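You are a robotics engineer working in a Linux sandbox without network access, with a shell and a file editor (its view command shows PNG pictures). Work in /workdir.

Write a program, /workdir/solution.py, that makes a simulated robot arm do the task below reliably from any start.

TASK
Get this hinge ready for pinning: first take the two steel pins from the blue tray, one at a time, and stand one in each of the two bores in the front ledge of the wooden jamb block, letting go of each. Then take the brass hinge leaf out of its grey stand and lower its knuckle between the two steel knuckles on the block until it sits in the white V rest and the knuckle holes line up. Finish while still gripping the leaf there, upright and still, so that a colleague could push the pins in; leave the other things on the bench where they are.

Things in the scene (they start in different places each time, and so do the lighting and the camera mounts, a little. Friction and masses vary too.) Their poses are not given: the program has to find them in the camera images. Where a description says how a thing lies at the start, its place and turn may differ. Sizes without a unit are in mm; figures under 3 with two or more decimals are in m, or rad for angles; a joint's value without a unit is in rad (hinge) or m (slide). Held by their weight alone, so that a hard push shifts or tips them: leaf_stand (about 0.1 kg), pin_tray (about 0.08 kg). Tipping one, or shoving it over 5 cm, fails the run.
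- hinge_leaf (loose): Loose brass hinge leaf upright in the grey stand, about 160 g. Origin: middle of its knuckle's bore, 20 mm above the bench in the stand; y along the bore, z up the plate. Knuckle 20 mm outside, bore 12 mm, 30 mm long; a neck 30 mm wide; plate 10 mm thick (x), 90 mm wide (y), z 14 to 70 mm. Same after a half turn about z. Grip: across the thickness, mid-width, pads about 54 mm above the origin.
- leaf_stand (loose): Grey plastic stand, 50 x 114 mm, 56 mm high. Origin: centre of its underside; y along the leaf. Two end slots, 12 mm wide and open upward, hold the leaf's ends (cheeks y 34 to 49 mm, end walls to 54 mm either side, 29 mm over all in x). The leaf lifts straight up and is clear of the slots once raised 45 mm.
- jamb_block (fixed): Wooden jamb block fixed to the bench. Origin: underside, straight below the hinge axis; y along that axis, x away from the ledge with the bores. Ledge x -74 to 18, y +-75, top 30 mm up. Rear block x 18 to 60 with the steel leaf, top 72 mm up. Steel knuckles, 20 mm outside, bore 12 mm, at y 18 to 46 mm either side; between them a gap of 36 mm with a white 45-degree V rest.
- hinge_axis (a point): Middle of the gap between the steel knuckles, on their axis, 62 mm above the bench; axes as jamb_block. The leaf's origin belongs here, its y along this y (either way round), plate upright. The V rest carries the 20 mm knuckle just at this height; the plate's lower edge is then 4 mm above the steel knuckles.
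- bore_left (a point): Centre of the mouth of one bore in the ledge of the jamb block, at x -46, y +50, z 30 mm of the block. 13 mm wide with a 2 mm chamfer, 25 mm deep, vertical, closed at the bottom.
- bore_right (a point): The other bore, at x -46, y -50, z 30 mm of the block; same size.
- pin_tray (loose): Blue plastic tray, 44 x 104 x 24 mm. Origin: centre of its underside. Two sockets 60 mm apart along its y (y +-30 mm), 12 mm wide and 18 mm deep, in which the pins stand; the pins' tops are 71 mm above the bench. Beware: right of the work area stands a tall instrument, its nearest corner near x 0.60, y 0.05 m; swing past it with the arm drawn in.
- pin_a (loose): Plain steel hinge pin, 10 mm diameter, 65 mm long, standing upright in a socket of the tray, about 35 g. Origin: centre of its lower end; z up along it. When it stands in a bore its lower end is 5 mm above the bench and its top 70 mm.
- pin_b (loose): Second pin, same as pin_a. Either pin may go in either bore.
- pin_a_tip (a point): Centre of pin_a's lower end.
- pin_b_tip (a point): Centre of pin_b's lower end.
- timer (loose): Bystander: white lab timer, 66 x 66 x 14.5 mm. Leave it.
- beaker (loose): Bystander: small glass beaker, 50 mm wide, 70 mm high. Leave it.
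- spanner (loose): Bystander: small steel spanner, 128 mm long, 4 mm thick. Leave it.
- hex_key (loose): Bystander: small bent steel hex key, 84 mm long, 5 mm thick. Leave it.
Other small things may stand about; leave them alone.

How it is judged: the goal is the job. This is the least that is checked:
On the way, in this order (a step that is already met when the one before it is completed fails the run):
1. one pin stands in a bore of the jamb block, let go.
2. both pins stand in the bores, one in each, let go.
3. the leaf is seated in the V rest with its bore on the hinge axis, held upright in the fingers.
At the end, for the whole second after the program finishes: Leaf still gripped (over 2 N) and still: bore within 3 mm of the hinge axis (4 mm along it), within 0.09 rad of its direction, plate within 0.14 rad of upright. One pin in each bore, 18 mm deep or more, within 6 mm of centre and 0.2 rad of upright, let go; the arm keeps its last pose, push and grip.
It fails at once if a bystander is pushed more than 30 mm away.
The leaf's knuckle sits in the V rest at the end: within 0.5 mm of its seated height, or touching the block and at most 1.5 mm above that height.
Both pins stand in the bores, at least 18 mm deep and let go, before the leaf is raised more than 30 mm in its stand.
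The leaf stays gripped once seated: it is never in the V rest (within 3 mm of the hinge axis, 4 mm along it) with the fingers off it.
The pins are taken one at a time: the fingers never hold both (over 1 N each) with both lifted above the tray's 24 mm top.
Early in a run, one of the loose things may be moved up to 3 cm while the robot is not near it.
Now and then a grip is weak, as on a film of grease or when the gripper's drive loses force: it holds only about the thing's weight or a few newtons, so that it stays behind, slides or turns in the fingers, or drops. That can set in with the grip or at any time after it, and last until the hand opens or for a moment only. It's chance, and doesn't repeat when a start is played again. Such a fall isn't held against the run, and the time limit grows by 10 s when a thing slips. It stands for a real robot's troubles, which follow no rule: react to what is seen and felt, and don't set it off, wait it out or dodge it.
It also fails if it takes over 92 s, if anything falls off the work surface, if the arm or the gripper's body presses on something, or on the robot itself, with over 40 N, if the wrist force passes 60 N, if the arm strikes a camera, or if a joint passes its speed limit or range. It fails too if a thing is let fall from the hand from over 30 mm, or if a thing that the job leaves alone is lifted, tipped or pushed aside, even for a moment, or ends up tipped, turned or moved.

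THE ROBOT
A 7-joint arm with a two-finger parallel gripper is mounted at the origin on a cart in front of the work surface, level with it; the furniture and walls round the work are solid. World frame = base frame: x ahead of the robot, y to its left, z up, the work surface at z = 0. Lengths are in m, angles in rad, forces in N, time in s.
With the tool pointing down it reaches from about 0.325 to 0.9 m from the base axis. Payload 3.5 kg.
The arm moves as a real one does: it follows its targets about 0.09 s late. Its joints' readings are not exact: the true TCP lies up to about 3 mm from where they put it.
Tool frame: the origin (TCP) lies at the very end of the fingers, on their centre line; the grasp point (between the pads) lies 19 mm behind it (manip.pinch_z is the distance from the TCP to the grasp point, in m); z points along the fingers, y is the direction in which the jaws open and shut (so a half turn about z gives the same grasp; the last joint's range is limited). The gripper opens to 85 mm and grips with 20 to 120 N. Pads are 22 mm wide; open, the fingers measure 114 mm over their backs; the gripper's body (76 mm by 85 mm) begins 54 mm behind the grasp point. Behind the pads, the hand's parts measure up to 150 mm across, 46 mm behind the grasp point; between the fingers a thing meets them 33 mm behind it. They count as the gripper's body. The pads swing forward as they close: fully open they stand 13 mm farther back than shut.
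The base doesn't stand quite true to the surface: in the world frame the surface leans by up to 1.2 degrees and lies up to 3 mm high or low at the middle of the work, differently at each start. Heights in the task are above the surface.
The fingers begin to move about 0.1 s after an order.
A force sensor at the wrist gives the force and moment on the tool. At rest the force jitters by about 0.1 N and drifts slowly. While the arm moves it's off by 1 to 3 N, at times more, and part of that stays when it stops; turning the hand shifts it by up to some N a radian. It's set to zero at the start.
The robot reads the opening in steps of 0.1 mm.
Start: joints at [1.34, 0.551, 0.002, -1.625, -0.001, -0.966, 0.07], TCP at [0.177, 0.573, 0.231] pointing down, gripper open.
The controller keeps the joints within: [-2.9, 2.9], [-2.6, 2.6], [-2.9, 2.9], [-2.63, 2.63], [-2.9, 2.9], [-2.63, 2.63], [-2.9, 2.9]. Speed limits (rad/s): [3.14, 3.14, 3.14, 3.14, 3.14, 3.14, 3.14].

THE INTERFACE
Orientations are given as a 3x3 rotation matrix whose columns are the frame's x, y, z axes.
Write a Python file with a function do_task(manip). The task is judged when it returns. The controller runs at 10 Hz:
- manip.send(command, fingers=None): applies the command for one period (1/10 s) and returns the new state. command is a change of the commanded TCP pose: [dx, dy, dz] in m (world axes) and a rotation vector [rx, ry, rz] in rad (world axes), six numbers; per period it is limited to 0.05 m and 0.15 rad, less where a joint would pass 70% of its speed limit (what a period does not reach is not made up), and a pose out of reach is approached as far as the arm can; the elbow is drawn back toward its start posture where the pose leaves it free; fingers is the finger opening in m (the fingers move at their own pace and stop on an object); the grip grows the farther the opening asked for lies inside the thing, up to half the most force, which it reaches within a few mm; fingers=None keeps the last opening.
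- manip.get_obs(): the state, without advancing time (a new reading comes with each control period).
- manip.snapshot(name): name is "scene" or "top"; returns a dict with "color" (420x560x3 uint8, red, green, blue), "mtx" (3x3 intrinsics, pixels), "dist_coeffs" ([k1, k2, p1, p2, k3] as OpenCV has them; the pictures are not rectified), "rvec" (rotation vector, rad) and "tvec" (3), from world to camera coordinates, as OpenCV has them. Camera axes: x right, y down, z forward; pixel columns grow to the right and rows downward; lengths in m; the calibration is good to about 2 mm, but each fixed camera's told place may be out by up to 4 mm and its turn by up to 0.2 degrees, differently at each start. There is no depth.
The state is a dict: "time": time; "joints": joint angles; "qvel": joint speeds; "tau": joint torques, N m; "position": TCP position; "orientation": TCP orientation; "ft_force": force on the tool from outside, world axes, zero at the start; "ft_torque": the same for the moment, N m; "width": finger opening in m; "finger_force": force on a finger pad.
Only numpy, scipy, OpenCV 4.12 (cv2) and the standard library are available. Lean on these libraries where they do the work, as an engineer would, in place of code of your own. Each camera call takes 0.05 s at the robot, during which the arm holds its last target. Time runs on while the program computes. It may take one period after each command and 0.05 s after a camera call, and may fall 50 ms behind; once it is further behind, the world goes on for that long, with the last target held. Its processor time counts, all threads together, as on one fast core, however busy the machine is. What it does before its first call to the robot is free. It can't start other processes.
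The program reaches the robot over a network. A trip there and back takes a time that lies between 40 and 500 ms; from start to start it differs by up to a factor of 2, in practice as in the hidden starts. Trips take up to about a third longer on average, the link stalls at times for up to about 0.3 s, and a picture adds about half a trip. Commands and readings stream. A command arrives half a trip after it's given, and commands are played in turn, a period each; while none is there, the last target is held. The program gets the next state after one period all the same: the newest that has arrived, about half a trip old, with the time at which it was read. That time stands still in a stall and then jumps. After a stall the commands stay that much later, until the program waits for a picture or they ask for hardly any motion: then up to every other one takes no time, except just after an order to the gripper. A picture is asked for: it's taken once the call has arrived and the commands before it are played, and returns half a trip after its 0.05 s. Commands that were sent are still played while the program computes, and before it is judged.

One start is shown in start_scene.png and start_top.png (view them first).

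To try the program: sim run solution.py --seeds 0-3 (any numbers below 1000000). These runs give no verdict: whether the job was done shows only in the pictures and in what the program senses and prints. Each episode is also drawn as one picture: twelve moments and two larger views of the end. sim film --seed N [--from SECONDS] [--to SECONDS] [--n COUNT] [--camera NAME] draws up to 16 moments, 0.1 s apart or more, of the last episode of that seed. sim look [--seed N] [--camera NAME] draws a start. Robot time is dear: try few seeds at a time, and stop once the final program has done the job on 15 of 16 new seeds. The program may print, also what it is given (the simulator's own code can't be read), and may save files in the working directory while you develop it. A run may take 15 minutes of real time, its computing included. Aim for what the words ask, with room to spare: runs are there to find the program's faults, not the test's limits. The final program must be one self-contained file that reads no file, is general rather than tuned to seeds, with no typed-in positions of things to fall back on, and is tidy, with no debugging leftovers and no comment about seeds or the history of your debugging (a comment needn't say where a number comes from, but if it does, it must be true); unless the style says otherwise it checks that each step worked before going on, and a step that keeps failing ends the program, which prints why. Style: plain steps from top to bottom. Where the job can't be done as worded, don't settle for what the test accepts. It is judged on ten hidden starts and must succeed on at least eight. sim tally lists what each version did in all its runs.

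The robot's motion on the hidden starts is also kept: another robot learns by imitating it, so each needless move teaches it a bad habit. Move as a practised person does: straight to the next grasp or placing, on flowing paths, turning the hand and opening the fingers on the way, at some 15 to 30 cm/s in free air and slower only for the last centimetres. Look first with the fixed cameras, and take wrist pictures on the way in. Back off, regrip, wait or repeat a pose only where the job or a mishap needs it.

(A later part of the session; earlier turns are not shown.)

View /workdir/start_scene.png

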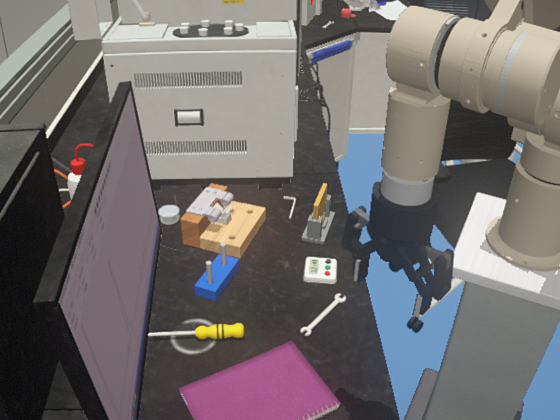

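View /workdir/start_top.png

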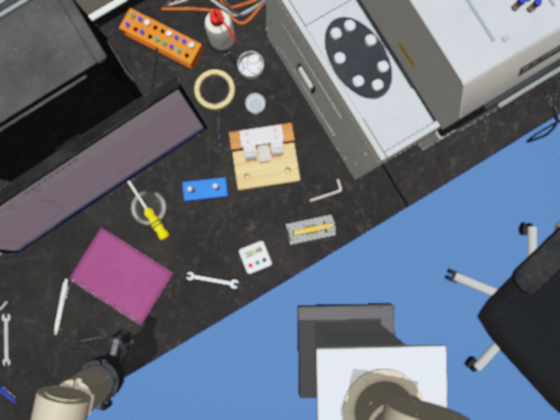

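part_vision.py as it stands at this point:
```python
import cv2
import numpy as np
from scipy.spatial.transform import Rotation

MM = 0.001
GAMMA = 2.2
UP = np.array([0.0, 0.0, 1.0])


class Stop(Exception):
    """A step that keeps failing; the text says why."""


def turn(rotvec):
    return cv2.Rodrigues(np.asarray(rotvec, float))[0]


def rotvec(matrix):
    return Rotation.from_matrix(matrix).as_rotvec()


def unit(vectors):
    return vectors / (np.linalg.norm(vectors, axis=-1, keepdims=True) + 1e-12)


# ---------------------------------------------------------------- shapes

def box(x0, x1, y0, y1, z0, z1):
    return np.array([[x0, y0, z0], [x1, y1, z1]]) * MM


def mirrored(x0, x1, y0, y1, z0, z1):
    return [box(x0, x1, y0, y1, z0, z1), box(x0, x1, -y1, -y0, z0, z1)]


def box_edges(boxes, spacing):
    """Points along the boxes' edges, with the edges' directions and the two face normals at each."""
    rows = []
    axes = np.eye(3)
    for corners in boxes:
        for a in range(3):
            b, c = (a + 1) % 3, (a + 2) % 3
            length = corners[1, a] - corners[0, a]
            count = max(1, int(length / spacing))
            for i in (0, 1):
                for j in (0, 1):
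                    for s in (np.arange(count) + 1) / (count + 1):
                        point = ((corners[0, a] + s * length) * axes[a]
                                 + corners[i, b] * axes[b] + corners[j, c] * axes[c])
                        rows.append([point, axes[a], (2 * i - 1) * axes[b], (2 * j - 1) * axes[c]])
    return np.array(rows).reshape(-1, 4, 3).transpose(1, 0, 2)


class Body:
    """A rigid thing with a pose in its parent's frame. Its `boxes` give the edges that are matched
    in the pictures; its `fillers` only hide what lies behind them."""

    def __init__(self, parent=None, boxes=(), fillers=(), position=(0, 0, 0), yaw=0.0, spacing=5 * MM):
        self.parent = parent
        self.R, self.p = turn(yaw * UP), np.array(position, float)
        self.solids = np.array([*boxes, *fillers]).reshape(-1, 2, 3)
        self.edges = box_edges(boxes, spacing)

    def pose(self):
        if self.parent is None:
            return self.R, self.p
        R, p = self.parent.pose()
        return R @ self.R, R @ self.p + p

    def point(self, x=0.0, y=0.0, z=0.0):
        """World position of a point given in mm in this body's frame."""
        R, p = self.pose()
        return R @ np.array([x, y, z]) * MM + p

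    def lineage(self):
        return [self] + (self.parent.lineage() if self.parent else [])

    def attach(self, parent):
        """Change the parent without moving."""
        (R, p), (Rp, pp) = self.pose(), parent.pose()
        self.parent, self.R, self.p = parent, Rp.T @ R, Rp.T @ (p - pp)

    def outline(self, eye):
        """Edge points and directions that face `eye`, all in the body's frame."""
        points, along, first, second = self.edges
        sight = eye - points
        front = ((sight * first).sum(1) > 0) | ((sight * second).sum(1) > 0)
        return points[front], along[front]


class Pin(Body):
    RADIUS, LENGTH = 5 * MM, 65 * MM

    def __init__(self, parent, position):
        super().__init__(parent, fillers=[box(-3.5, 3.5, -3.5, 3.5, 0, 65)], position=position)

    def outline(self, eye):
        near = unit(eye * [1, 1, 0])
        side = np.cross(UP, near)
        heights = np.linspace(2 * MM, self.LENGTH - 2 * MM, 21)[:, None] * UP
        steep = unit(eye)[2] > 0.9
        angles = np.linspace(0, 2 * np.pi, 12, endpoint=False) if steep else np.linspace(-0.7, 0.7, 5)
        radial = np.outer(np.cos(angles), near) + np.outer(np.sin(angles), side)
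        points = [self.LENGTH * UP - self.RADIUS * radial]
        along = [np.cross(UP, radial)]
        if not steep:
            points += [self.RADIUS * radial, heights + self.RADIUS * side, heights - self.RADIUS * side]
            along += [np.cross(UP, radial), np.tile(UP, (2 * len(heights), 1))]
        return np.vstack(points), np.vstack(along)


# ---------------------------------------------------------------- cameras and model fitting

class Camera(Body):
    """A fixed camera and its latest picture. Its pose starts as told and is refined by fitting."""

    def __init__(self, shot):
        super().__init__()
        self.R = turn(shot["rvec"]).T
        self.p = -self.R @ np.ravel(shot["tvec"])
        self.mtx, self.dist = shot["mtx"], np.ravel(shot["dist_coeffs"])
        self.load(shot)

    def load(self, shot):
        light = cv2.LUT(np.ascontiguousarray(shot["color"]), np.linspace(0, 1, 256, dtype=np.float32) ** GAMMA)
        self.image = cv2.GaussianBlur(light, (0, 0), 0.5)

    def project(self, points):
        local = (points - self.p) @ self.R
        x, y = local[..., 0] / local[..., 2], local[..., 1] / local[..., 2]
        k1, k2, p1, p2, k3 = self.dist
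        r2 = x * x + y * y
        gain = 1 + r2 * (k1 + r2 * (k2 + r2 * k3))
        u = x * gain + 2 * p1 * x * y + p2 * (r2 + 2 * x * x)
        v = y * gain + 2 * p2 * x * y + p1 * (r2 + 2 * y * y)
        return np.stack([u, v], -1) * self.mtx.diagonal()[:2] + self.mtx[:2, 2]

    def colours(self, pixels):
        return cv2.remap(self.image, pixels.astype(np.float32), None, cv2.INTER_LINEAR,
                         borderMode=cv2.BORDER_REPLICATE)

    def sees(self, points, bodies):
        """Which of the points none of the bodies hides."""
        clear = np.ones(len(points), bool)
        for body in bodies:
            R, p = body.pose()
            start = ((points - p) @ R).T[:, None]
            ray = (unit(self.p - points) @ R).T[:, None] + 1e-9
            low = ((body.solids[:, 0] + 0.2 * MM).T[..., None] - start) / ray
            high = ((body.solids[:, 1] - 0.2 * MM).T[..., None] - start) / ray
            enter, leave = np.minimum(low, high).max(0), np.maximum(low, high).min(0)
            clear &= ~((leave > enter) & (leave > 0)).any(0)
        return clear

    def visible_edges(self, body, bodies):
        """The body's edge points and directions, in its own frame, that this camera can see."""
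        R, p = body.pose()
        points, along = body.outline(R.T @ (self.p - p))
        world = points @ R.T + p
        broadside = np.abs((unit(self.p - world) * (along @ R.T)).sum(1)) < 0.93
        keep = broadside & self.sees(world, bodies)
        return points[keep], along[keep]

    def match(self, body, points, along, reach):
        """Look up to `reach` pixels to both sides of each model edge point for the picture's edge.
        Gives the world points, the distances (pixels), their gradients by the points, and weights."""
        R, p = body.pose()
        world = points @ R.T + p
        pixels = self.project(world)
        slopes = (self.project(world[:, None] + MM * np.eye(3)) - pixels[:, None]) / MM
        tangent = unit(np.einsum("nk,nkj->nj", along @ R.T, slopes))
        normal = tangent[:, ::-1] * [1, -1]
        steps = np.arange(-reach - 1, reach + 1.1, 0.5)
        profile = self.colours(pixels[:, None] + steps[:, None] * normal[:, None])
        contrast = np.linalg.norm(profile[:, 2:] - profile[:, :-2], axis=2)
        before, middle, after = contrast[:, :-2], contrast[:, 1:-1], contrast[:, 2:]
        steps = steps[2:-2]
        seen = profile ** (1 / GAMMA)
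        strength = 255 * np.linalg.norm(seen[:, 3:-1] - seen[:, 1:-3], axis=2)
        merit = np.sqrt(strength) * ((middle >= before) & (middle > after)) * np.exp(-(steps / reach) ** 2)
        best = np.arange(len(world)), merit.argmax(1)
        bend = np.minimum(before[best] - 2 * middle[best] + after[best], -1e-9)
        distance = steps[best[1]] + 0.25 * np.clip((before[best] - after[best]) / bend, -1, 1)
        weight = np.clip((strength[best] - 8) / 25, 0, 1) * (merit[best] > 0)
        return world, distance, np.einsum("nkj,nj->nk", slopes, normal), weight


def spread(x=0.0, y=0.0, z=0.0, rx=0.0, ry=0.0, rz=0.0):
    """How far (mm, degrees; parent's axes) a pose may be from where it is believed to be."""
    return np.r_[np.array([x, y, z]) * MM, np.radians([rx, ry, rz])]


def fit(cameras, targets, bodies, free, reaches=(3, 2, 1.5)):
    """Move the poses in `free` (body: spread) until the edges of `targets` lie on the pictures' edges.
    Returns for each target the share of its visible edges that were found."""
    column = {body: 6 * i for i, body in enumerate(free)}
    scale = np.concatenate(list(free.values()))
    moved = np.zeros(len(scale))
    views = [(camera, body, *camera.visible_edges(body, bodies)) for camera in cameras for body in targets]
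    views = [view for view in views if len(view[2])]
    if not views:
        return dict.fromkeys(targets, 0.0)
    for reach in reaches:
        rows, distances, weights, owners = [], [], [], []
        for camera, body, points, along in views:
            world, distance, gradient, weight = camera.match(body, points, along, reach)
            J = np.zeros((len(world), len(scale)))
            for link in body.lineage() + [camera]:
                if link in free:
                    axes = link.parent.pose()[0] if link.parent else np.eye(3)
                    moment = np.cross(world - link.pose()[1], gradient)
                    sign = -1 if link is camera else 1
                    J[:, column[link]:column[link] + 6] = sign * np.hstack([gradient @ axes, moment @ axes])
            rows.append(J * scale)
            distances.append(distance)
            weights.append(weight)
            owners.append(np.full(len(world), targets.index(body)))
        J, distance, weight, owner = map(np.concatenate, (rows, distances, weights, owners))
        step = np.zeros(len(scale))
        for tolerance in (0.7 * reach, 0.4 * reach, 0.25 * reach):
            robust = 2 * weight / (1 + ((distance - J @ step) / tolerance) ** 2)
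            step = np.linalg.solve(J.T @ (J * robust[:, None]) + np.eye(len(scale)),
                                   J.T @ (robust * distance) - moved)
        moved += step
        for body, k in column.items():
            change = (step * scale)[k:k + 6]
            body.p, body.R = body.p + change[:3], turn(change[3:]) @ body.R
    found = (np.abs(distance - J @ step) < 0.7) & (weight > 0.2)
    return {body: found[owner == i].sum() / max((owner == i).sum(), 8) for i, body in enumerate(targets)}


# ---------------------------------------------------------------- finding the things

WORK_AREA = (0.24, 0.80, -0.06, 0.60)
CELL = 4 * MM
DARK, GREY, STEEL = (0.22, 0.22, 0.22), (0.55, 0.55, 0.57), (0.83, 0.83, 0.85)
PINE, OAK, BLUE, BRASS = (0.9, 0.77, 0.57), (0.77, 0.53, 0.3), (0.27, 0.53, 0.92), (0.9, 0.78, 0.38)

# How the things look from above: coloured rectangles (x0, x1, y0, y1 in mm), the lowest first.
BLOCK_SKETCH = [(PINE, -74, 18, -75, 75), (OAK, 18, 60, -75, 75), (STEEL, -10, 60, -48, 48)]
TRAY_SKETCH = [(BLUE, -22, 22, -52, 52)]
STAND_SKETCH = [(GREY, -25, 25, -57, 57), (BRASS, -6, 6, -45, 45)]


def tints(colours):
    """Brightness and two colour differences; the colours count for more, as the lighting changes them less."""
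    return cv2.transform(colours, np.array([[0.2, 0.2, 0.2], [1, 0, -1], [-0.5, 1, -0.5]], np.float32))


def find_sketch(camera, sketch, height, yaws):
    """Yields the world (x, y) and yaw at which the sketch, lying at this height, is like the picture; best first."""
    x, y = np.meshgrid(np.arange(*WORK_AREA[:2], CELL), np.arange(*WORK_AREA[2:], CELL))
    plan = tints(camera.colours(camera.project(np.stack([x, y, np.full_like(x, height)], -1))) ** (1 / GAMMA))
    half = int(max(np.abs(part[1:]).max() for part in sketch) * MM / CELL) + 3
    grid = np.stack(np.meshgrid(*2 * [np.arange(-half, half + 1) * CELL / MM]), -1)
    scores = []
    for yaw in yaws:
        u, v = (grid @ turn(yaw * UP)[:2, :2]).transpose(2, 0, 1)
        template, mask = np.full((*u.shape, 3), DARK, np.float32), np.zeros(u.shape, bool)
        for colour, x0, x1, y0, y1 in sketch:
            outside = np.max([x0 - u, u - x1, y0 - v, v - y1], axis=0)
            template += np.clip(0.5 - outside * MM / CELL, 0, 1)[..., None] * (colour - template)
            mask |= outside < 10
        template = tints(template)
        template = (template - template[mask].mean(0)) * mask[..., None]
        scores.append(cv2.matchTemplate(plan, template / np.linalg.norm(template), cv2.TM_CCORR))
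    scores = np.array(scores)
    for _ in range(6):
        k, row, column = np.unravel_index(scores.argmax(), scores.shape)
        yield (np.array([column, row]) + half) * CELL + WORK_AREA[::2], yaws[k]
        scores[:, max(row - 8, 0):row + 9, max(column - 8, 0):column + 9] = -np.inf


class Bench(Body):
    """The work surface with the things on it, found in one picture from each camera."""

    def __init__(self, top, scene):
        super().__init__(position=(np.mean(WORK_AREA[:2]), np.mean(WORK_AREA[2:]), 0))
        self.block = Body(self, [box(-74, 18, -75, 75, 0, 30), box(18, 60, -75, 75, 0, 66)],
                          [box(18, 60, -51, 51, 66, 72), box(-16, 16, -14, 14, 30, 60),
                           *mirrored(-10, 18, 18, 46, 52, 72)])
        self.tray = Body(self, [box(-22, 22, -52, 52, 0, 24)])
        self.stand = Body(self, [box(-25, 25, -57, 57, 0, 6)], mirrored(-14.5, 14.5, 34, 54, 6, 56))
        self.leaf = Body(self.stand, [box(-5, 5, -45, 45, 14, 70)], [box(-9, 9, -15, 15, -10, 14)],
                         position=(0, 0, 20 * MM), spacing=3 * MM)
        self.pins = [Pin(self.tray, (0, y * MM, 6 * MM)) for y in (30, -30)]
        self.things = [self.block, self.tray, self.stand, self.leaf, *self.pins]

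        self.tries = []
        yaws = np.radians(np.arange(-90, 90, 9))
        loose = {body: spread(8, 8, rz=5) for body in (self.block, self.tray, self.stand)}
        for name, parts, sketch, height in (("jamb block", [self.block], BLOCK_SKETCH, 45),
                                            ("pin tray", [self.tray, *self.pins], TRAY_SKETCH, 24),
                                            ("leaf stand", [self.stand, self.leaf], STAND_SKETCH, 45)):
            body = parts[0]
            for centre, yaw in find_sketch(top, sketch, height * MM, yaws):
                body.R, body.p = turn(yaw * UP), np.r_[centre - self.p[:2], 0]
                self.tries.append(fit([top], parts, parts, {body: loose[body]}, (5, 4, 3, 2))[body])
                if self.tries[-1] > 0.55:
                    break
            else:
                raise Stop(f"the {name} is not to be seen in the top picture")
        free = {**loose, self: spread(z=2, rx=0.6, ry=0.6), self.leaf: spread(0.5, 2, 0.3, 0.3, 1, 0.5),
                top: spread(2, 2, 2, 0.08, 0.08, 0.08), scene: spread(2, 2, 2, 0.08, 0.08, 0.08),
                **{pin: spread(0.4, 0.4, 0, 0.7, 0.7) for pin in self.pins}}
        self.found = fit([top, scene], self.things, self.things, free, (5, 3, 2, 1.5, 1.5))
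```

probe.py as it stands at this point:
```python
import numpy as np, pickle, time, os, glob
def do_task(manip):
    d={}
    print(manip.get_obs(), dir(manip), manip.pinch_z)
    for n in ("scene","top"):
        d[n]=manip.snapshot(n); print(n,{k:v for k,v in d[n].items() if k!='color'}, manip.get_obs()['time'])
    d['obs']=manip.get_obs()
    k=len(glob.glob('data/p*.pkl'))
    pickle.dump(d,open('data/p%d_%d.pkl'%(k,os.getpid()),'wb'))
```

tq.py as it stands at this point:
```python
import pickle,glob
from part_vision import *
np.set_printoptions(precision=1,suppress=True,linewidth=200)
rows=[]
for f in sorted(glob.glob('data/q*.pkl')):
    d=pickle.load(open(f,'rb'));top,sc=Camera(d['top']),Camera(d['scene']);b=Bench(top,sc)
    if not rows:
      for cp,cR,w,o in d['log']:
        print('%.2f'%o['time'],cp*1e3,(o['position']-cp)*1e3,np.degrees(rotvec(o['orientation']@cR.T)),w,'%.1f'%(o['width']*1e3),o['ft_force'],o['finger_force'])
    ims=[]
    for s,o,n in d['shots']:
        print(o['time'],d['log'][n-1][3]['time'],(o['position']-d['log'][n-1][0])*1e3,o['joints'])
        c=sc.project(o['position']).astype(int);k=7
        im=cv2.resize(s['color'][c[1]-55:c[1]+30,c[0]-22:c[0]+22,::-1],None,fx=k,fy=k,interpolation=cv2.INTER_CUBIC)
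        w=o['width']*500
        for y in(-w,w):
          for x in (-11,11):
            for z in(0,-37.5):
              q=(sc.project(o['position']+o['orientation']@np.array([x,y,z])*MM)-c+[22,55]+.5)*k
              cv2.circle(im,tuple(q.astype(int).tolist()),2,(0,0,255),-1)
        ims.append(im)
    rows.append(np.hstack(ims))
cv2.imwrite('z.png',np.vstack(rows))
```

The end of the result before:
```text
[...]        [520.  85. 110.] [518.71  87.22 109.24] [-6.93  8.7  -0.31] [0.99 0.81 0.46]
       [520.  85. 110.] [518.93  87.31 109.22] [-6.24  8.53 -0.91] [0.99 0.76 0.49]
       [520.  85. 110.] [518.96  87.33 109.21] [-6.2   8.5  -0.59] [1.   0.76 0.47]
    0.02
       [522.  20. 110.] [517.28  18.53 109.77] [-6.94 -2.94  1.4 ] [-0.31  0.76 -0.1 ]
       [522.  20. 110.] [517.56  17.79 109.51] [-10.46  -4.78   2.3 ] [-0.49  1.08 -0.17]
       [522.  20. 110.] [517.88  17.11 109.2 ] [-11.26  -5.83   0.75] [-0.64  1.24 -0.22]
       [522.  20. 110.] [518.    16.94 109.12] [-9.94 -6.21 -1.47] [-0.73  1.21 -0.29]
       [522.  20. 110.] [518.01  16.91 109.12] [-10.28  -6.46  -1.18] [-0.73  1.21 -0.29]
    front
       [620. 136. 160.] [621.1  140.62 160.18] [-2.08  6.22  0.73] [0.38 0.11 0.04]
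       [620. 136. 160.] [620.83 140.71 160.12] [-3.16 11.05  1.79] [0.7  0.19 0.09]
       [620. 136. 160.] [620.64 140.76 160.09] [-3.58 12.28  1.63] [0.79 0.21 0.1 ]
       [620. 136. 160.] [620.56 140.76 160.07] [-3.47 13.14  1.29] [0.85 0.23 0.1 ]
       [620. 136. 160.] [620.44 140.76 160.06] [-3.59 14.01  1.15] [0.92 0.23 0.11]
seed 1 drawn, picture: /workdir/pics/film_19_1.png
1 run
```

```bash
cd /workdir; python3 - <<'E'
s=open('part_vision.py').read()
s=s.replace("        self.tries = []\n","").replace('''                self.tries.append(fit([top], parts, parts, {body: loose[body]}, (5, 4, 3, 2))[body])
                if self.tries[-1] > 0.55:
''','''                if fit([top], parts, parts, {body: loose[body]}, (5, 4, 3, 2))[body] > 0.55:
''')
open('part_vision.py','w').write(s)
E
cat > ts.py <<'E'
import pickle,glob
from part_vision import *
np.set_printoptions(precision=1,suppress=True,linewidth=200)
for f in sorted(glob.glob('data/p*.pkl')):
    d=pickle.load(open(f,'rb'));top,sc=Camera(d['top']),Camera(d['scene']);b=Bench(top,sc)
    a=[o.point(z=40) for o in b.things]
    r=fit([sc],b.things,b.things,{o:spread(2,2,rz=2) for o in (b.block,b.tray,b.stand)})
    print(f[5:8],np.array(list(r.values()))*100,*[(o.point(z=40)-p)[:2]*1e3 for o,p in zip(b.things,a)])
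for f in sorted(glob.glob('data/q*.pkl')):
    d=pickle.load(open(f,'rb'));top,sc=Camera(d['top']),Camera(d['scene']);b=Bench(top,sc)
    for s,o,n in d['shots']:
        sc.load(s);w=o['width']*500;back=57.2-np.sqrt(57.5**2-(w-5.7)**2)
        h=Body(None,mirrored(-11,11,w+1.2,w+7.5,-37.5-back,-back),mirrored(-7,7,w+7.5,w+14,-45,-5),spacing=3*MM)
        h.R,h.p=o['orientation'],o['position']+[0,0,.004]
        r=fit([sc],[h],[h],{h:spread(3,3,3)},(3,2,1.5,1.5))
        print('%.2f'%r[h],(h.p-o['position'])@sc.R*1e3,(h.p-o['position'])*1e3)
E
python3 ts.py
```

```text
p0_ [ 91.5  95.7  65.8  87.9  97.1 100. ] [-0.1  0.1] [ 0.1 -0.1] [-0.1 -0.6] [-0.1 -0.6] [ 0.1 -0.1] [ 0. -0.]
p10 [ 86.6  95.6  66.2  89.2 100.   97.1] [-0.   0.1] [ 0.1 -0.1] [-0.1 -0.1] [-0.1 -0.1] [ 0.1 -0.1] [ 0.1 -0.1]
p11 [ 84.7  85.4  61.1  88.  100.   94.3] [0. 0.] [ 0.1 -0.1] [-0.1 -0.1] [-0.1 -0.1] [ 0.1 -0.1] [ 0.1 -0.1]
p12 [ 86.3  95.6  30.1  76.7  97.1 100. ] [-0.  0.] [ 0.  -0.1] [ 0.1 -0.1] [ 0.1 -0.1] [ 0.  -0.1] [ 0.1 -0.1]
p13 [ 90.   94.7  41.7  78.  100.  100. ] [-0.1  0.1] [ 0.1 -0.1] [-0.1 -0.2] [-0.1 -0.2] [ 0.1 -0.1] [ 0.1 -0.1]
p14 [ 88.8  95.6  57.3  75.4 100.  100. ] [-0.  0.] [-0.  0.] [ 0.1 -0.3] [ 0.1 -0.3] [-0.  0.] [-0.1  0.1]
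p15 [89.  86.2 37.5 77.3 62.9 63.6] [-0.   0.1] [-0.1  0. ] [ 0.  -0.2] [ 0.  -0.2] [-0.1  0. ] [-0.  0.]
p1_ [ 92.2  95.6  58.7  91.1  97.1 100. ] [-0.1  0.1] [ 0.  -0.1] [ 0.1 -0.2] [ 0.1 -0.2] [ 0.  -0.1] [ 0.  -0.1]
p2_ [ 86.7  94.4  34.7  78.2  97.1 100. ] [-0.   0.1] [-0.  -0.1] [-0.1 -0.4] [-0.1 -0.4] [-0.1 -0.1] [ 0.1 -0.1]
p3_ [92.7 98.9 67.1 88.8 80.  85.7] [-0.1  0.1] [-0.  -0.1] [ 0.1 -0.3] [ 0.1 -0.3] [-0.  -0.1] [-0.  -0.1]
p4_ [88.  93.3 54.1 86.2 97.1 94.3] [0.1 0.2] [-0.  -0.1] [ 0.2 -1.6] [ 0.2 -1.6] [-0.1 -0.1] [-0.  -0.1]
p5_ [ 88.1  86.2  19.4  63.6 100.  100. ] [0.1 0.1] [-0.1  0.4] [-0.2 -1.2] [-0.2 -1.2] [-0.1  0.4] [-0.1  0.3]
p6_ [ 82.6 100.   64.4  88.9 100.  100. ] [-0.1  0.1] [-0.1  0.1] [ 0.1 -0.2] [ 0.1 -0.2] [-0.1  0.1] [-0.2  0. ]
p7_ [ 88.6  93.4  63.6  82.9 100.   80. ] [-0. -0.] [ 0. -0.] [ 0.  -0.2] [ 0.  -0.2] [ 0. -0.] [-0. -0.]
p8_ [91.6 94.5 65.8 76.1 97.1 97.1] [-0.   0.3] [-0.  -0.2] [ 0.1 -0.4] [ 0.1 -0.4] [ 0.  -0.2] [-0.  -0.2]
p9_ [ 92.1  91.1  47.2  88.1 100.  100. ] [0.1 0.1] [-0.   0.1] [-0.  -0.2] [-0.  -0.2] [-0.   0.1] [-0.   0.1]
0.60 [-0.1 -3.9 -1.2] [ 0.5 -1.1  3.9]
0.52 [ 1.6 -3.9 -0.1] [-0.6 -2.6  3.2]
0.50 [ 0.4 -3.7 -1.4] [-0.  -1.   3.8]
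0.55 [ 2.6 -3.1 -0.6] [-1.8 -2.3  2.9]
0.74 [ 2.3 -2.2 -1.8] [-2.3 -0.9  2.8]
0.73 [ 3.  -1.6 -3. ] [-3.4  0.1  2.9]
0.70 [ 0.7 -2.9 -0.6] [-0.1 -1.3  2.7]
0.69 [-0.2 -2.9 -2.1] [0.2 0.2 3.5]
0.60 [-0.1 -2.8 -1.9] [0.1 0.1 3.4]
0.62 [ 0.6 -2.7 -0.5] [ 0.  -1.2  2.5]
0.64 [ 1.2 -2.2 -1.5] [-1.1 -0.6  2.7]
0.68 [ 1.1 -2.  -1.8] [-1.1 -0.2  2.7]
```

```bash
cd /workdir; python3 - <<'E'
s=open('part_vision.py').read()
s=s.replace('''    def match(self, body''','''    def edge_frames(self, body, points, along):
        """World points, their pixels, pixels per metre of movement, and the edges' normals in the picture."""
        R, p = body.pose()
        world = points @ R.T + p
        pixels = self.project(world)
        slopes = (self.project(world[:, None] + MM * np.eye(3)) - pixels[:, None]) / MM
        tangent = unit(np.einsum("nk,nkj->nj", along @ R.T, slopes))
        return world, pixels, slopes, tangent[:, ::-1] * [1, -1]

    def evidence(self, pixels, normal):
        """From 0 to 1: how clearly an edge runs through each pixel, across its normal."""
        step = self.colours(pixels + normal) ** (1 / GAMMA) - self.colours(pixels - normal) ** (1 / GAMMA)
        return np.tanh(4 * np.linalg.norm(step, axis=-1))

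    def match(self, body''')
i=s.index("        R, p = body.pose()",s.index("def match"));j=s.index("        steps = np.arange(-reach")
s=s[:i]+"        world, pixels, slopes, normal = self.edge_frames(body, points, along)\n"+s[j:]
s=s.replace('''# ---------------------------------------------------------------- finding the things
''','''def search(camera, body, targets, bodies, shifts, turns):
    """Give `body` that one of the shifts and of the turns (parent's axes) at which the
    edges of `targets` show best. For moves that are too large for `fit`."""
    edges = [(target, *camera.visible_edges(target, bodies)) for target in targets]
    world_shifts = shifts @ body.parent.pose()[0].T
    start, best = body.R, (-1.0, body.R, body.p)
    for change in turns:
        body.R = turn(change) @ start
        score = np.zeros(len(shifts))
        for target, points, along in edges:
            if len(points):
                _, pixels, slopes, normal = camera.edge_frames(target, points, along)
                score += camera.evidence(pixels + np.tensordot(world_shifts, slopes, (1, 1)), normal).sum(1)
        if score.max() > best[0]:
            best = (score.max(), body.R, body.p + shifts[score.argmax()])
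    _, body.R, body.p = best


def grid(x=(0,), y=(0,), z=(0,)):
    return np.stack(np.meshgrid(x, y, z), -1).reshape(-1, 3).astype(float)


# ---------------------------------------------------------------- finding the things
''')
s=s.replace("self.found = fit([top, scene]","fit([top, scene]")
open('part_vision.py','w').write(s)
E
cat > part_robot.py <<'E'


# ---------------------------------------------------------------- room for the hand

# Fixed furniture beside the work, as right-angled corners: place, and the direction of the first
# of the two faces (the second is a quarter turn to the left of it). The instrument, the monitor.
FURNITURE = [((0.563, 0.061), np.radians(-60)), ((0.693, 0.416), np.radians(31))]
ROOM = 8 * MM

# The hand as balls in the tool frame: x, y, z, radius.
HAND_BALLS = MM * np.array([[x, side * y, -back, radius] for side in (1, -1) for x, y, back, radius in (
    (0, 17, 12, 13), (0, 31, 48, 15), (0, 42, 70, 15), (6, 56, 90, 10), (-6, 56, 90, 10), (6, 56, 108, 10),
    (-6, 56, 108, 10), (0, 6, 105, 39), (0, 0, 150, 39), (0, 0, 190, 39), (0, 0, 240, 35))])
WRIST_BACK, WRIST_RADIUS, WRIST_SIDE = 290 * MM, 38 * MM, 35 * MM


def clearance(positions, orientations):
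    """For each TCP pose, the distance from the hand and wrist to the furniture."""
    wrist = positions - WRIST_BACK * orientations[:, :, 2]
    sideways = WRIST_SIDE * unit(np.cross(UP, wrist))
    centres = np.concatenate([positions[:, None] + HAND_BALLS[:, :3] @ orientations.transpose(0, 2, 1),
                              np.stack([wrist - sideways, wrist, wrist + sideways], 1)], 1)
    radii = np.r_[HAND_BALLS[:, 3], 3 * [WRIST_RADIUS]]
    gaps = []
    for corner, direction in FURNITURE:
        outside = (corner - centres[..., :2]) @ turn(direction * UP)[:2, :2]
        distance = np.linalg.norm(np.maximum(outside, 0), axis=-1) + np.minimum(outside.max(-1), 0)
        gaps.append((distance - radii).min(1))
    return np.min(gaps, 0)


def skyline(path, radius, bodies):
    """Height of the tallest of the bodies' parts within `radius` of the path, seen from above."""
    tallest = 0.0
    for body in bodies:
        R, p = body.pose()
        corners = np.array([grid(*solid.T) for solid in body.solids]) @ R.T + p
        for solid, top in zip(body.solids, corners[..., 2].max(1)):
            local = (np.c_[path[:, :2], np.full(len(path), top)] - p) @ R
            gaps = (local - np.clip(local, *solid)) @ R.T
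            if np.linalg.norm(gaps[:, :2], axis=1).min() < radius:
                tallest = max(tallest, top)
    return tallest


# ---------------------------------------------------------------- the robot

PERIOD = 0.1
FREE_SPEED, LIFT_SPEED, TURN_SPEED = 0.26, 0.16, 1.2
OPEN, LET_GO, SQUEEZE = 30 * MM, 22 * MM, 7 * MM
THICKNESS = 10 * MM


class Robot:
    """Keeps the commanded TCP pose, and the hand as a body at the place where the cameras see it."""

    def __init__(self, manip):
        self.manip = manip
        self.offset = np.zeros(3)
        self.hand = Body()
        self.opening = None
        self.read(manip.get_obs())
        self.p, self.R = self.obs["position"], self.obs["orientation"]
        self.synced = False

    def read(self, obs):
        self.obs = obs
        self.hand.R, self.hand.p = obs["orientation"], obs["position"] + self.offset

    def send(self, p=None, R=None):
        p, R = self.p if p is None else p, self.R if R is None else R
        self.read(self.manip.send(np.r_[p - self.p, rotvec(R @ self.R.T)], self.opening))
        self.p, self.R = p, R

    def sync(self):
        """At rest, the commanded pose is the pose that is read."""
        self.p, self.R = self.obs["position"], self.obs["orientation"]

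    def look(self, camera, name="scene"):
        camera.load(self.manip.snapshot(name))
        self.read(self.manip.get_obs())

    def lost_hold(self):
        return self.opening == SQUEEZE and self.obs["width"] < (SQUEEZE + THICKNESS) / 2

    def follow(self, points, speeds, R=None, share=None, opening=None):
        """Move through the points (camera frame), corners rounded, turning to R by the given share at each."""
        points = np.vstack([self.p, np.array(points) - self.offset])
        share = np.r_[0, np.ones(len(points) - 1) if share is None else share]
        start = self.R
        swing = np.zeros(3) if R is None else rotvec(R @ start.T)
        spans = np.maximum(np.linalg.norm(np.diff(points, axis=0), axis=1) / speeds,
                           np.diff(share) * np.linalg.norm(swing) / TURN_SPEED)
        times = np.r_[0, np.cumsum(spans + 1e-6)]
        window = np.hanning(11)
        delays = np.linspace(0, 0.45, len(window))
        for now in np.arange(1.5 * PERIOD, times[-1] + 0.45 + 0.5 * PERIOD, PERIOD):
            *p, s = (np.interp(now - delays, times, column) @ window / window.sum() for column in (*points.T, share))
            if opening is not None and now > times[1]:
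                self.opening = opening
            self.send(np.array(p), turn(s * swing) @ start)

    def travel(self, goal, R, obstacles, lift=0.0, load=(0, 0), opening=None):
        """Lift, then go to the goal over the obstacles and, with the arm drawn in, past the furniture.
        `load` is how far a held thing reaches below the TCP and to its sides."""
        start = self.p + self.offset
        share = np.linspace(0, 1, 16)
        path = start + share[:, None] * (goal - start)
        swing = rotvec(R @ self.R.T)
        orientations = Rotation.from_rotvec(share[:, None] * swing).as_matrix() @ self.R
        gaps = clearance(path, orientations)
        along = share * np.linalg.norm((goal - start)[:2])
        wanted = np.minimum(25 * MM, np.minimum(gaps[0] + 0.3 * along, gaps[-1] + 0.3 * along[::-1]))
        for _ in range(25):
            tight = clearance(path, orientations) < wanted - MM
            if not tight.any():
                break
            path[tight] -= 4 * MM * unit(path[tight] * [1, 1, 0])
        level = max(skyline(path, 40 * MM, obstacles), skyline(path, load[1], obstacles) + load[0]) + 15 * MM
        path[:, 2] = np.linspace(max(start[2] + lift, level), max(goal[2], level), len(path))
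        self.follow([*path, goal], np.r_[LIFT_SPEED, np.full(len(path) - 1, FREE_SPEED), LIFT_SPEED],
                    R, np.r_[share, 1], opening)

    def set_fingers(self, opening):
        """Open or shut the fingers and wait until they have got there, or have stopped on a thing."""
        self.opening = opening
        for _ in range(15):
            before = self.obs["width"]
            self.send()
            if opening > THICKNESS:
                if self.obs["width"] > THICKNESS + 4 * MM:
                    break
            elif self.obs["width"] < THICKNESS + 2 * MM and abs(self.obs["width"] - before) < 0.5 * MM:
                break

    def find_fingers(self, camera, obstacles):
        """Measure where the hand really is, from the light sides of its pads."""
        half = self.obs["width"] / 2 / MM
        back = 57.2 - np.sqrt(57.5 ** 2 - (half - 5.7) ** 2) + 2
        pads = Body(self.hand, mirrored(-11, 11, half + 1.2, half + 7.5, -37.5 - back, -back),
                    mirrored(-7, 7, half + 7.5, half + 14, -45, -5), spacing=3 * MM)
        x = 11 * np.sign(self.hand.R[:, 0] @ (camera.p - self.hand.p))
        heights = np.linspace(-35, -4, 10) - back
        sides = np.array([1, -1])
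        light = np.vstack([grid([x], sides * (half + y), heights) for y in (3.2, 5.5)]
                          + [grid([x], sides * (half + y), [-35 - back]) for y in (3, 4, 5, 6)])
        dark = np.vstack([grid([x], sides * (half + y), heights) for y in (0, 9.5)]
                         + [grid([x], sides * (half + y), [-41 - back]) for y in (3, 4, 5, 6)])
        across = np.arange(-10, 10.1, 1.0)
        shifts = grid(across, across) * MM @ camera.R.T
        light, dark = (camera.colours(camera.project(points * MM @ self.hand.R.T + self.hand.p + shifts[:, None]))
                       .mean(-1) ** (1 / GAMMA) for points in (light, dark))
        score = np.minimum(light, 0.5).mean(1) - np.minimum(dark, 0.5).mean(1) - light.std(1)
        pads.p = self.hand.R.T @ shifts[score.argmax()]
        found = fit([camera], [pads], [pads, *obstacles], {pads: spread(1, 1, 1)}, (1.5, 1.5))[pads]
        shift = self.hand.R @ pads.p
        sight = unit(self.hand.p - camera.p)
        shift -= sight * (sight @ shift)
        print("  fingers %.2f %.2f" % (score.max(), found), shifts[score.argmax()] / MM, shift / MM)  #DBG
        if score.max() > 0.04:
            self.offset = self.offset + shift
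            self.read(self.obs)
        return pads

    def pose_for(self, held, R, p):
        """The TCP pose that brings the held body to the world pose (R, p)."""
        hand_R = R @ held.R.T
        return p - hand_R @ held.p, hand_R

    def lower(self, goal, up, push, speed):
        """Feel the way down to the goal, giving way to side forces, until something pushes back
        with `push` newtons. Gives the height above the goal at which that was, or None."""
        rest = self.obs["ft_force"]
        goal = goal - self.offset
        waited = 0
        for _ in range(80):
            force = self.obs["ft_force"] - rest
            pressure = force @ up
            side = force - pressure * up
            height = (self.obs["position"] - goal) @ up
            print("    low h %.1f cmd %.1f" % (height / MM, (self.p - goal) @ up / MM), force, self.obs["finger_force"], self.obs["width"] / MM)  #DBG
            if pressure > push:
                return height
            give = unit(side) * min(max(np.linalg.norm(side) - 1.5, 0) * 0.12 * MM, 0.6 * MM)
            commanded = (self.p - goal) @ up
            step = np.clip(min(speed(commanded) * PERIOD, commanded - height + 8 * MM), 0, max(commanded, 0))
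            waited += commanded < 0.1 * MM
            if waited > 2 or self.lost_hold():
                break
            self.send(self.p + give - step * up)
        return None


# ---------------------------------------------------------------- the job

PIN_GRIP = 36 * MM     # TCP above the pin's lower end
LEAF_GRIP = 54 * MM    # grasp point above the leaf's origin


def hand_frame(jaw, up, lean=0.0):
    """Tool orientation pointing down, the jaws along `jaw`, leaning about the jaws' line."""
    y = unit(jaw - up * (jaw @ up))
    return turn(lean * y) @ np.column_stack([np.cross(y, -up), y, -up])


class Job:
    def __init__(self, manip):
        top, scene = manip.snapshot("top"), manip.snapshot("scene")
        self.top, self.scene = Camera(top), Camera(scene)
        self.bench = Bench(self.top, self.scene)
        self.robot = Robot(manip)
        self.up = self.bench.R[:, 2]

    def standing(self):
        return [thing for thing in self.bench.things if thing.parent is not self.robot.hand]

    def occluders(self):
        half = self.robot.obs["width"] / 2 / MM
        hand = Body(self.robot.hand, fillers=[*mirrored(-12, 12, half - 0.5, half + 15, -45, 1),
                                              *mirrored(-20, 20, half - 0.5, 66, -115, -42), box(-39, 39, -43, 43, -400, -56)])
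        return [*self.bench.things, hand]

    def shows(self, body):
        return fit([self.scene], [body], self.occluders(), {body: spread()}, (1.5,))[body]

    def track(self, holder):
        """Follow the tray or the stand in the latest picture. Gives how far it has moved."""
        parts = [thing for thing in self.bench.things if holder in thing.lineage()]
        bodies = self.occluders()
        before = holder.R, holder.p
        free = {holder: spread(2, 2, rz=2)}
        main = self.bench.leaf if self.bench.leaf in parts else holder
        found = fit([self.scene], parts, bodies, free, (2, 1.5))[main]
        print("  track %.2f" % found, (holder.p - before[1]) / MM)  #DBG
        if found < 0.7:
            kept = holder.R, holder.p
            span = np.arange(-36, 37, 2) * MM
            search(self.scene, holder, parts, bodies, grid(span, span), grid(z=np.radians(np.arange(-18, 19, 6))))
            again = fit([self.scene], parts, bodies, {holder: spread(4, 4, rz=5)})[main]
            print("  search %.2f" % again, (holder.p - before[1]) / MM)  #DBG
            if again < max(found + 0.1, 0.5):
                holder.R, holder.p = kept if found > 0.5 else before
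        return np.linalg.norm(holder.p - before[1])

    def pin_grasp(self, pin, mouth):
        """TCP pose for taking a pin. The jaws lie across the scene camera's line of sight,
        so that it sees the pin between them."""
        tip = pin.point()
        jaw = np.cross((tip + mouth) / 2 - self.scene.p, UP)
        jaw *= np.sign(jaw @ self.robot.R[:, 1])
        leans = np.radians([0, 5, -5, 10, -10, 15, -15, 20, -20, 25, -25])
        frames = np.array([hand_frame(jaw, self.up, lean) for lean in leans])
        pinch = self.robot.manip.pinch_z
        reach = (PIN_GRIP + pinch) * self.up + pinch * frames[:, :, 2]
        room = np.minimum(clearance(tip + reach, frames), clearance(mouth + reach, frames))
        best = np.minimum(room, ROOM).argmax()
        return tip + reach[best], frames[best]

    def leaf_grasp(self):
        """TCP pose for taking the leaf: mid-width and upright where there is room for the hand,
        else as little aside and leaning as gives room, both at the stand and at the block."""
        R, origin = self.bench.leaf.pose()
        seat_R, seat = self.seat(R)
        jaw = np.array([np.sign(R[:, 0] @ self.robot.R[:, 1]), 0, 0])
        options = sorted(grid(np.arange(-30, 31, 6), np.arange(-24, 25, 4))[:, :2].tolist(),
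                         key=lambda option: option[0] ** 2 + option[1] ** 2)
        frames = np.array([hand_frame(jaw, UP, np.radians(lean)) for _, lean in options])
        reach = (np.array([[0, aside * MM, LEAF_GRIP + 0.2 * abs(aside) * MM] for aside, _ in options])
                 + self.robot.manip.pinch_z * frames[:, :, 2])
        room = np.minimum(clearance(origin + reach @ R.T, R @ frames), clearance(seat + reach @ seat_R.T, seat_R @ frames))
        best = np.minimum(room, ROOM).argmax()
        print("  leaf grasp", options[best], room[best] / MM)  #DBG
        return origin + R @ reach[best], R @ frames[best]

    def seat(self, leaf_R):
        """The leaf's pose in the V rest, that way round which is nearer to `leaf_R`."""
        R = self.bench.block.pose()[0]
        return R if R[:, 0] @ leaf_R[:, 0] > 0 else R @ turn(np.pi * UP), self.bench.block.point(z=62)

    def take(self, thing, holder, grasp):
        """Come in above the thing, look, go down and grip it."""
        robot = self.robot
        for _ in range(3):
            p, R = grasp()
            robot.travel(p + 48 * MM * self.up, R, self.standing(), opening=OPEN)
            robot.look(self.scene)
            if not robot.synced:
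                robot.sync()
                robot.synced = True
            pads = robot.find_fingers(self.scene, self.standing())
            moved = self.track(holder)
            dbg(self, [pads, *self.bench.things], "take")  #DBG
            if moved < 12 * MM:
                break
        p, R = grasp()
        robot.follow([p + 38 * MM * self.up, p + 8 * MM * self.up, p], [0.08, 0.14, 0.08], R)
        robot.set_fingers(SQUEEZE)
        print("  grip", robot.obs["width"] / MM, robot.obs["finger_force"], robot.obs["ft_force"], (robot.obs["position"] - robot.p) / MM)  #DBG
        if robot.lost_hold():
            return False
        robot.sync()
        thing.attach(robot.hand)
        thing.p[1] = 0
        return True

    def place_pin(self, pin, mouth):
        robot, up = self.robot, self.up
        self.take(pin, self.bench.tray, lambda: self.pin_grasp(pin, mouth))
        pin.R = turn([np.arctan2(pin.R[1, 2], pin.R[2, 2]) % (2 * np.pi) - np.pi, 0, 0]) @ pin.R
        R = robot.R
        robot.travel(mouth + 22 * MM * up - R @ pin.p, R, self.standing(), 45 * MM, (PIN_GRIP + 5 * MM, 20 * MM))
        robot.look(self.scene)
        before = pin.p
        found = fit([self.scene], [pin], self.occluders(), {pin: spread(0.5, 1.5, 1, 0.3, 0.3)})[pin]
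        print("  held pin %.2f" % found, (pin.p - before) / MM, robot.obs["width"] / MM, robot.obs["finger_force"], (robot.obs["position"] - robot.p) / MM)  #DBG
        dbg(self, self.bench.things, "pin")  #DBG
        if robot.lost_hold():
            raise Stop("lost")
        robot.follow([mouth + 5 * MM * up - R @ pin.p], [0.1])
        height = robot.lower(mouth - 28 * MM * up - R @ pin.p, up, 3, lambda h: 0.03 if h > 6 * MM else 0.015)
        print("  contact", height)  #DBG
        if height is not None and height > 8 * MM:
            raise Stop("missed")
        robot.set_fingers(LET_GO)
        pin.parent, pin.R, pin.p = self.bench, np.eye(3), self.bench.R.T @ (mouth - 25 * MM * up - self.bench.p)

    def place_leaf(self):
        robot, up, leaf = self.robot, self.up, self.bench.leaf
        self.take(leaf, self.bench.stand, self.leaf_grasp)
        normal = leaf.R[:, 0] * np.sign(leaf.R[1, 0])
        leaf.R = turn(np.cross(normal, [0, 1, 0])) @ leaf.R
        R, seat = self.seat(leaf.pose()[0])
        robot.travel(*robot.pose_for(leaf, R, seat + 34 * MM * up), self.standing(), 75 * MM, (50 * MM, 60 * MM))
        robot.look(self.scene)
        before = leaf.p
        found = fit([self.scene], [leaf], self.occluders(), {leaf: spread(1.5, 2, 1, 0.3, 0.7, 0.3)})[leaf]
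        print("  held leaf %.2f" % found, (leaf.p - before) / MM, robot.obs["width"] / MM, robot.obs["finger_force"])  #DBG
        dbg(self, self.bench.things, "leaf")  #DBG
        p, hand_R = robot.pose_for(leaf, R, seat)
        robot.follow([p + 25 * MM * up], [0.1], hand_R)
        height = robot.lower(p - 5 * MM * up, up, 5, lambda h: 0.03 if h > 9 * MM else 0.012)
        print("  contact", height)  #DBG
        robot.look(self.scene)
        found = fit([self.scene], [leaf], self.occluders(), {leaf: spread(1.5, 2, 1, 0.3, 0.7, 0.3)})[leaf]
        print("  seated %.2f" % found, (leaf.point() - seat) @ R / MM, np.degrees(rotvec(R.T @ leaf.pose()[0])), robot.obs["ft_force"])  #DBG
        dbg(self, self.bench.things, "end")  #DBG


def do_task(manip):
    try:
        job = Job(manip)
        for pin, y in zip(job.bench.pins, (50, -50)):
            job.place_pin(pin, job.bench.block.point(-46, y, 30))
        job.place_leaf()
    except Stop as reason:
        print("Stopped:", reason)
E
cat > part_dbg.py <<'E'


import pickle, os
np.set_printoptions(precision=1, suppress=True, linewidth=200)
_frames = []
def dbg(job, bodies, tag):
    import copy
    _frames.append((tag, job.robot.obs["time"], job.scene.image, job.scene.project(job.robot.hand.p),
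                    [(b.pose(), b) for b in bodies], job.robot.hand.p))
    _frames[-1] += (copy.deepcopy((bodies, job.occluders())), job.scene)
    print(tag, "t=%.1f" % job.robot.obs["time"])
_real = do_task
def do_task(manip):
    log = []
    class M:
        pinch_z = manip.pinch_z
        get_obs = staticmethod(manip.get_obs)
        def snapshot(s, n):
            r = manip.snapshot(n); log.append(("shot", n, r, manip.get_obs())); return r
        def send(s, c, f=None):
            o = manip.send(c, f); log.append(("send", c, f, o)); return o
    try:
        _real(M())
    finally:
        name = "logs/%d" % os.getpid()
        print("log", name)
        pickle.dump(log, open(name + ".pkl", "wb"))
        ims = []
        for tag, t, image, c, _, _, (bodies, occ), cam in _frames[:18]:
            cam.image = image; k = 5
            x0, y0 = int(np.clip(c[0] - 35, 0, 490)), int(np.clip(c[1] - 35, 0, 330))
            im = cv2.resize((255 * image[y0:y0 + 90, x0:x0 + 70, ::-1] ** (1 / 2.2)).astype(np.uint8), None, fx=k, fy=k, interpolation=cv2.INTER_CUBIC)
            for b in bodies:
                pts, al = cam.visible_edges(b, occ if b in occ else [b])
                R, p = b.pose()
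                for q in (cam.project(pts @ R.T + p) - [x0, y0] + .5) * k:
                    cv2.circle(im, (int(q[0]), int(q[1])), 1, (0, 0, 255), -1)
            cv2.putText(im, "%s %.1f" % (tag, t), (4, 16), 0, .6, (0, 255, 0), 2)
            ims.append(im)
        if ims:
            n = 4 if len(ims) <= 8 else 6
            ims += [0 * ims[0]] * (-len(ims) % n)
            cv2.imwrite(name + ".png", np.vstack([np.hstack(ims[i:i + n]) for i in range(0, len(ims), n)]))
E
mkdir -p logs; cat part_vision.py part_robot.py part_dbg.py > dev.py; sim run dev.py --seeds 0-1
```

```text
seed 0: stopped at 5.30 s: the force at the wrist passed 60 N (5.3 s, 0.24 s of it while the program computed)
  peaks (forces smoothed over 0.04 s; joint_speed as a share of its limit): {'wrist_N': 60.98, 'joint_speed': 0.29}
  printed:
      fingers 0.08 0.60 [-1.4 -1.9  1.6] [-1.9 -2.5  1.4]
      track 0.83 [-0.   0.2  0. ]
    take t=2.6
      grip 8.137 53.852137327194214 [-2.9 -0.9  4.8] [ 1.3 -0.2  2.6]
    log logs/1383
seed 1: ran (6.69 s, 0.22 s of it while the program computed)
  peaks (forces smoothed over 0.04 s; joint_speed as a share of its limit): {'wrist_N': 59.32, 'joint_speed': 0.29}
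  printed:
      fingers 0.17 0.71 [ 0.3 -0.5  0.8] [-0.2 -1.3  1.3]
      track 0.81 [ 0. -0.  0.]
    take t=2.4
      grip 8.137 53.11179757118225 [0.3 1.2 4.4] [0.6 0.6 1.3]
      held pin 0.14 [-0.1 -0.8  0. ] 8.137 59.81617212295532 [5.2 1.1 8.4]
    pin t=5.4
    Stopped: lost
    log logs/1384
seed 0 drawn, picture: /workdir/pics/film_21_0.png
seed 1 drawn, picture: /workdir/pics/film_21_1.png
2 run
```

```bash
cd /workdir; cat > lg.py <<'E'
import pickle,sys,numpy as np
np.set_printoptions(precision=1,suppress=True,linewidth=200)
a,b=(float(sys.argv[2]),float(sys.argv[3])) if len(sys.argv)>2 else (0,999)
for k,c,f,o in pickle.load(open('logs/%s.pkl'%sys.argv[1],'rb')):
    if a<=o['time']<=b: print('%.2f'%o['time'],k,c[:3]*1e3 if k=='send' else c,f if k=='send' else '',o['position']*1e3,'w %.2f ff %.1f'%(o['width']*1e3,o['finger_force']),o['ft_force'],o['ft_torque']*10)
E
python3 lg.py 1384 2.4
```

View /workdir/logs/1384.png

```text
Traceback (most recent call last):
  File "/workdir/lg.py", line 3, in <module>
    a,b=(float(sys.argv[2]),float(sys.argv[3])) if len(sys.argv)>2 else (0,999)
                                  ~~~~~~~~^^^
IndexError: list index out of range
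```

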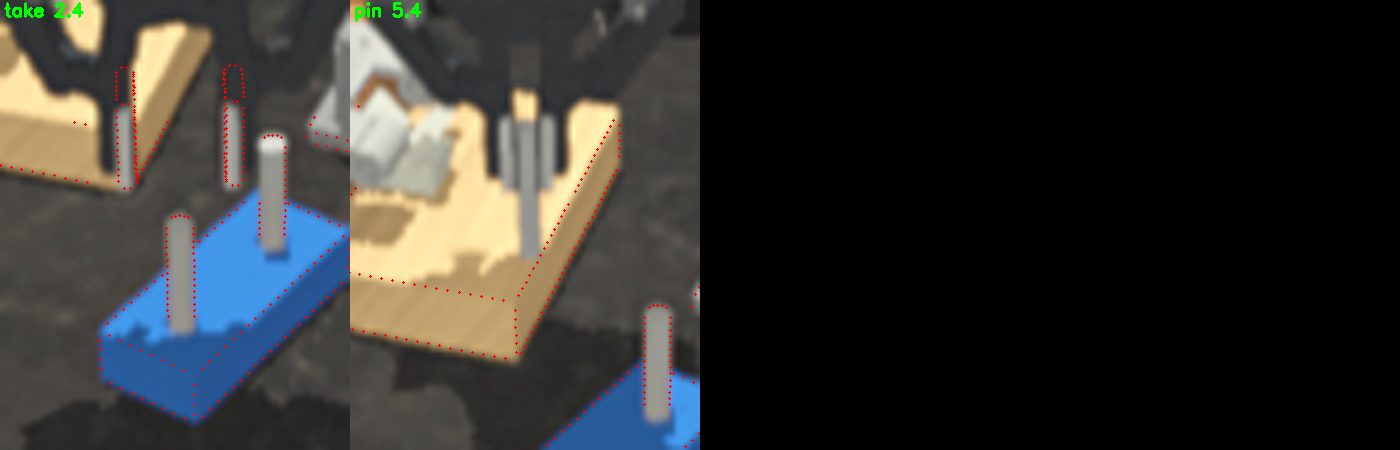

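```bash
cd /workdir; python3 lg.py 1384 1.9 9
```

```text
1.96 send [ 20.5 -10.2  -9.5] 0.03 [422.9 450.1 117.1] w 29.97 ff 0.0 [ 0.5  1.1 -0.4] [ 0.   0.  -0.1]
2.06 send [14.6 -7.3 -6.8] 0.03 [444.4 439.2 107.1] w 29.97 ff 0.0 [-0.5  1.2  0.1] [-0.  -0.2 -0.1]
2.16 send [ 5.7 -2.9 -2.7] 0.03 [464.  428.7  97.7] w 29.97 ff 0.0 [ 2.4  1.5 -1.2] [-0.2 -0.7 -0.1]
2.26 send [ 0.7 -0.4 -0.3] 0.03 [477.1 421.3  91.1] w 29.97 ff 0.0 [ 3.   1.5 -0.6] [-0.4 -1.1 -0.1]
2.42 shot scene  [481.2 421.   89.2] w 29.97 ff 0.0 [ 0.6  1.3 -0.2] [ 0.4 -0.  -0.2]
2.52 send [-0.1  0.1 -0.6] 0.03 [480.8 421.9  89.6] w 29.97 ff 0.0 [ 0.5  1.5 -0.1] [ 0.1 -0.1 -0.2]
2.62 send [-0.3  0.5 -3.3] 0.03 [480.9 421.6  89.9] w 29.97 ff 0.0 [0.7 1.2 0.2] [-0.  -0.1 -0.1]
2.73 send [-0.5  0.8 -7.7] 0.03 [481.5 422.5  88.9] w 29.97 ff 0.0 [0.7 0.7 0.5] [ 0.1 -0.1 -0.1]
2.82 send [ -0.4   0.5 -11.6] 0.03 [481.1 423.2  83.7] w 29.97 ff 0.0 [0.3 0.9 1.4] [ 0.  -0.2 -0.2]
2.92 send [ -0.2   0.1 -12.3] 0.03 [480.8 424.1  73.6] w 29.97 ff 0.0 [0.3 1.1 0.3] [ 0.3 -0.3 -0.2]
3.02 send [-0.1 -0.  -8.8] 0.03 [479.7 423.7  60.2] w 29.97 ff 0.0 [0.8 0.5 0.3] [ 0.1 -0.1 -0.3]
3.12 send [-0.1 -0.  -3.8] 0.03 [478.9 423.   48.6] w 29.97 ff 0.0 [ 0.5  0.7 -0.1] [-0.   0.  -0.2]
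3.23 send [-0.  -0.  -0.7] 0.03 [478.5 422.6  41.9] w 29.97 ff 0.0 [ 1.2  1.2 -1. ] [ 0.1 -0.  -0.2]
3.33 send [-0. -0. -0.] 0.03 [478.5 422.5  40.3] w 29.97 ff 0.0 [ 0.3  1.1 -0.2] [-0.   0.  -0.2]
3.42 send [0. 0. 0.] 0.007 [479.4 423.1  41.2] w 29.97 ff 0.0 [1.  1.6 0.3] [ 0.2 -0.1 -0.1]
3.52 send [0. 0. 0.] 0.007 [479.6 423.4  41.6] w 26.47 ff 0.0 [ 0.4  1.2 -0.1] [ 0.1 -0.  -0.2]
3.62 send [0. 0. 0.] 0.007 [479.8 423.5  41.7] w 11.74 ff 0.0 [ 0.5  1.  -0.2] [-0.1  0.1 -0.2]
3.73 send [0. 0. 0.] 0.007 [480.  423.6  41.7] w 8.14 ff 53.0 [0.6 1.3 3.2] [-0.3  0.6 -0.2]
3.83 send [0. 0. 0.] 0.007 [480.  423.6  41.7] w 8.14 ff 53.1 [0.3 1.2 4.4] [-0.6  1.1 -0.3]
3.92 send [-0.   0.   1.3] 0.007 [480.  423.6  41.7] w 8.14 ff 53.2 [0.3 1.1 5.8] [-0.5  0.9 -0.2]
4.03 send [0.  0.  6.3] 0.007 [479.9 423.6  41.8] w 8.14 ff 52.9 [0.9 1.6 1.2] [ 0.5 -1.4 -0.2]
4.12 send [ 0.1 -0.1 12.6] 0.007 [478.  422.3  43.1] w 8.14 ff 52.8 [ 0.2  0.8 -1.7] [ 0.1 -0.  -0.1]
4.22 send [ 1.7 -2.6 13.8] 0.007 [478.  422.2  52.3] w 8.14 ff 52.8 [ 0.8  0.6 -1.9] [ 0.1  0.  -0.2]
4.33 send [  6.6 -10.2   8.5] 0.007 [479.6 422.7  67.8] w 8.14 ff 52.8 [ 0.6  1.4 -0.3] [ 0.4  0.1 -0.2]
4.42 send [ 12.1 -18.7   2.2] 0.007 [483.7 419.3  81.4] w 8.14 ff 52.8 [0.  1.7 1.5] [ 1.3  0.4 -0.1]
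4.53 send [ 14.  -21.7  -0. ] 0.007 [494.1 404.9  87.3] w 8.14 ff 52.8 [2.3 3.2 1. ] [ 1.1  0.1 -0.2]
4.62 send [ 14.1 -21.8  -0.2] 0.007 [506.2 384.   87.3] w 8.14 ff 52.8 [1.3 1.4 0.1] [ 0.1 -0.1 -0.1]
4.72 send [ 13.7 -21.2  -0.6] 0.007 [521.1 358.9  86.5] w 8.14 ff 52.8 [1.1 0.8 0.5] [ 0.  -0.1 -0.1]
4.83 send [ 10.5 -16.2  -4.2] 0.007 [535.3 337.   86.4] w 8.14 ff 52.8 [ 0.9  1.7 -1. ] [ 0.1 -0.2 -0.1]
4.92 send [ 4.7 -7.3 -9.9] 0.007 [548. 317.  85.] w 8.14 ff 52.8 [ 0.7  0.6 -0.6] [-0.6 -0.5 -0.2]
5.02 send [  0.7  -1.  -10. ] 0.007 [556.2 304.9  79.1] w 8.14 ff 52.8 [ 1.3 -0.9  1.4] [-1.  -0.9 -0.1]
5.12 send [ 0.   0.  -4.2] 0.007 [558.2 301.7  66.5] w 8.14 ff 52.8 [ 1.5  0.2 -0. ] [-0.3 -0.4 -0.2]
5.22 send [ 0.   0.  -0.5] 0.007 [561.4 302.9  63.8] w 8.14 ff 58.8 [-3.1  1.  52.6] [-1.5  9.7 -0.2]
5.37 shot scene  [562.6 303.3  63.8] w 8.14 ff 59.8 [-5.4  0.2 57.9] [-4.  15.2 -0.4]
```

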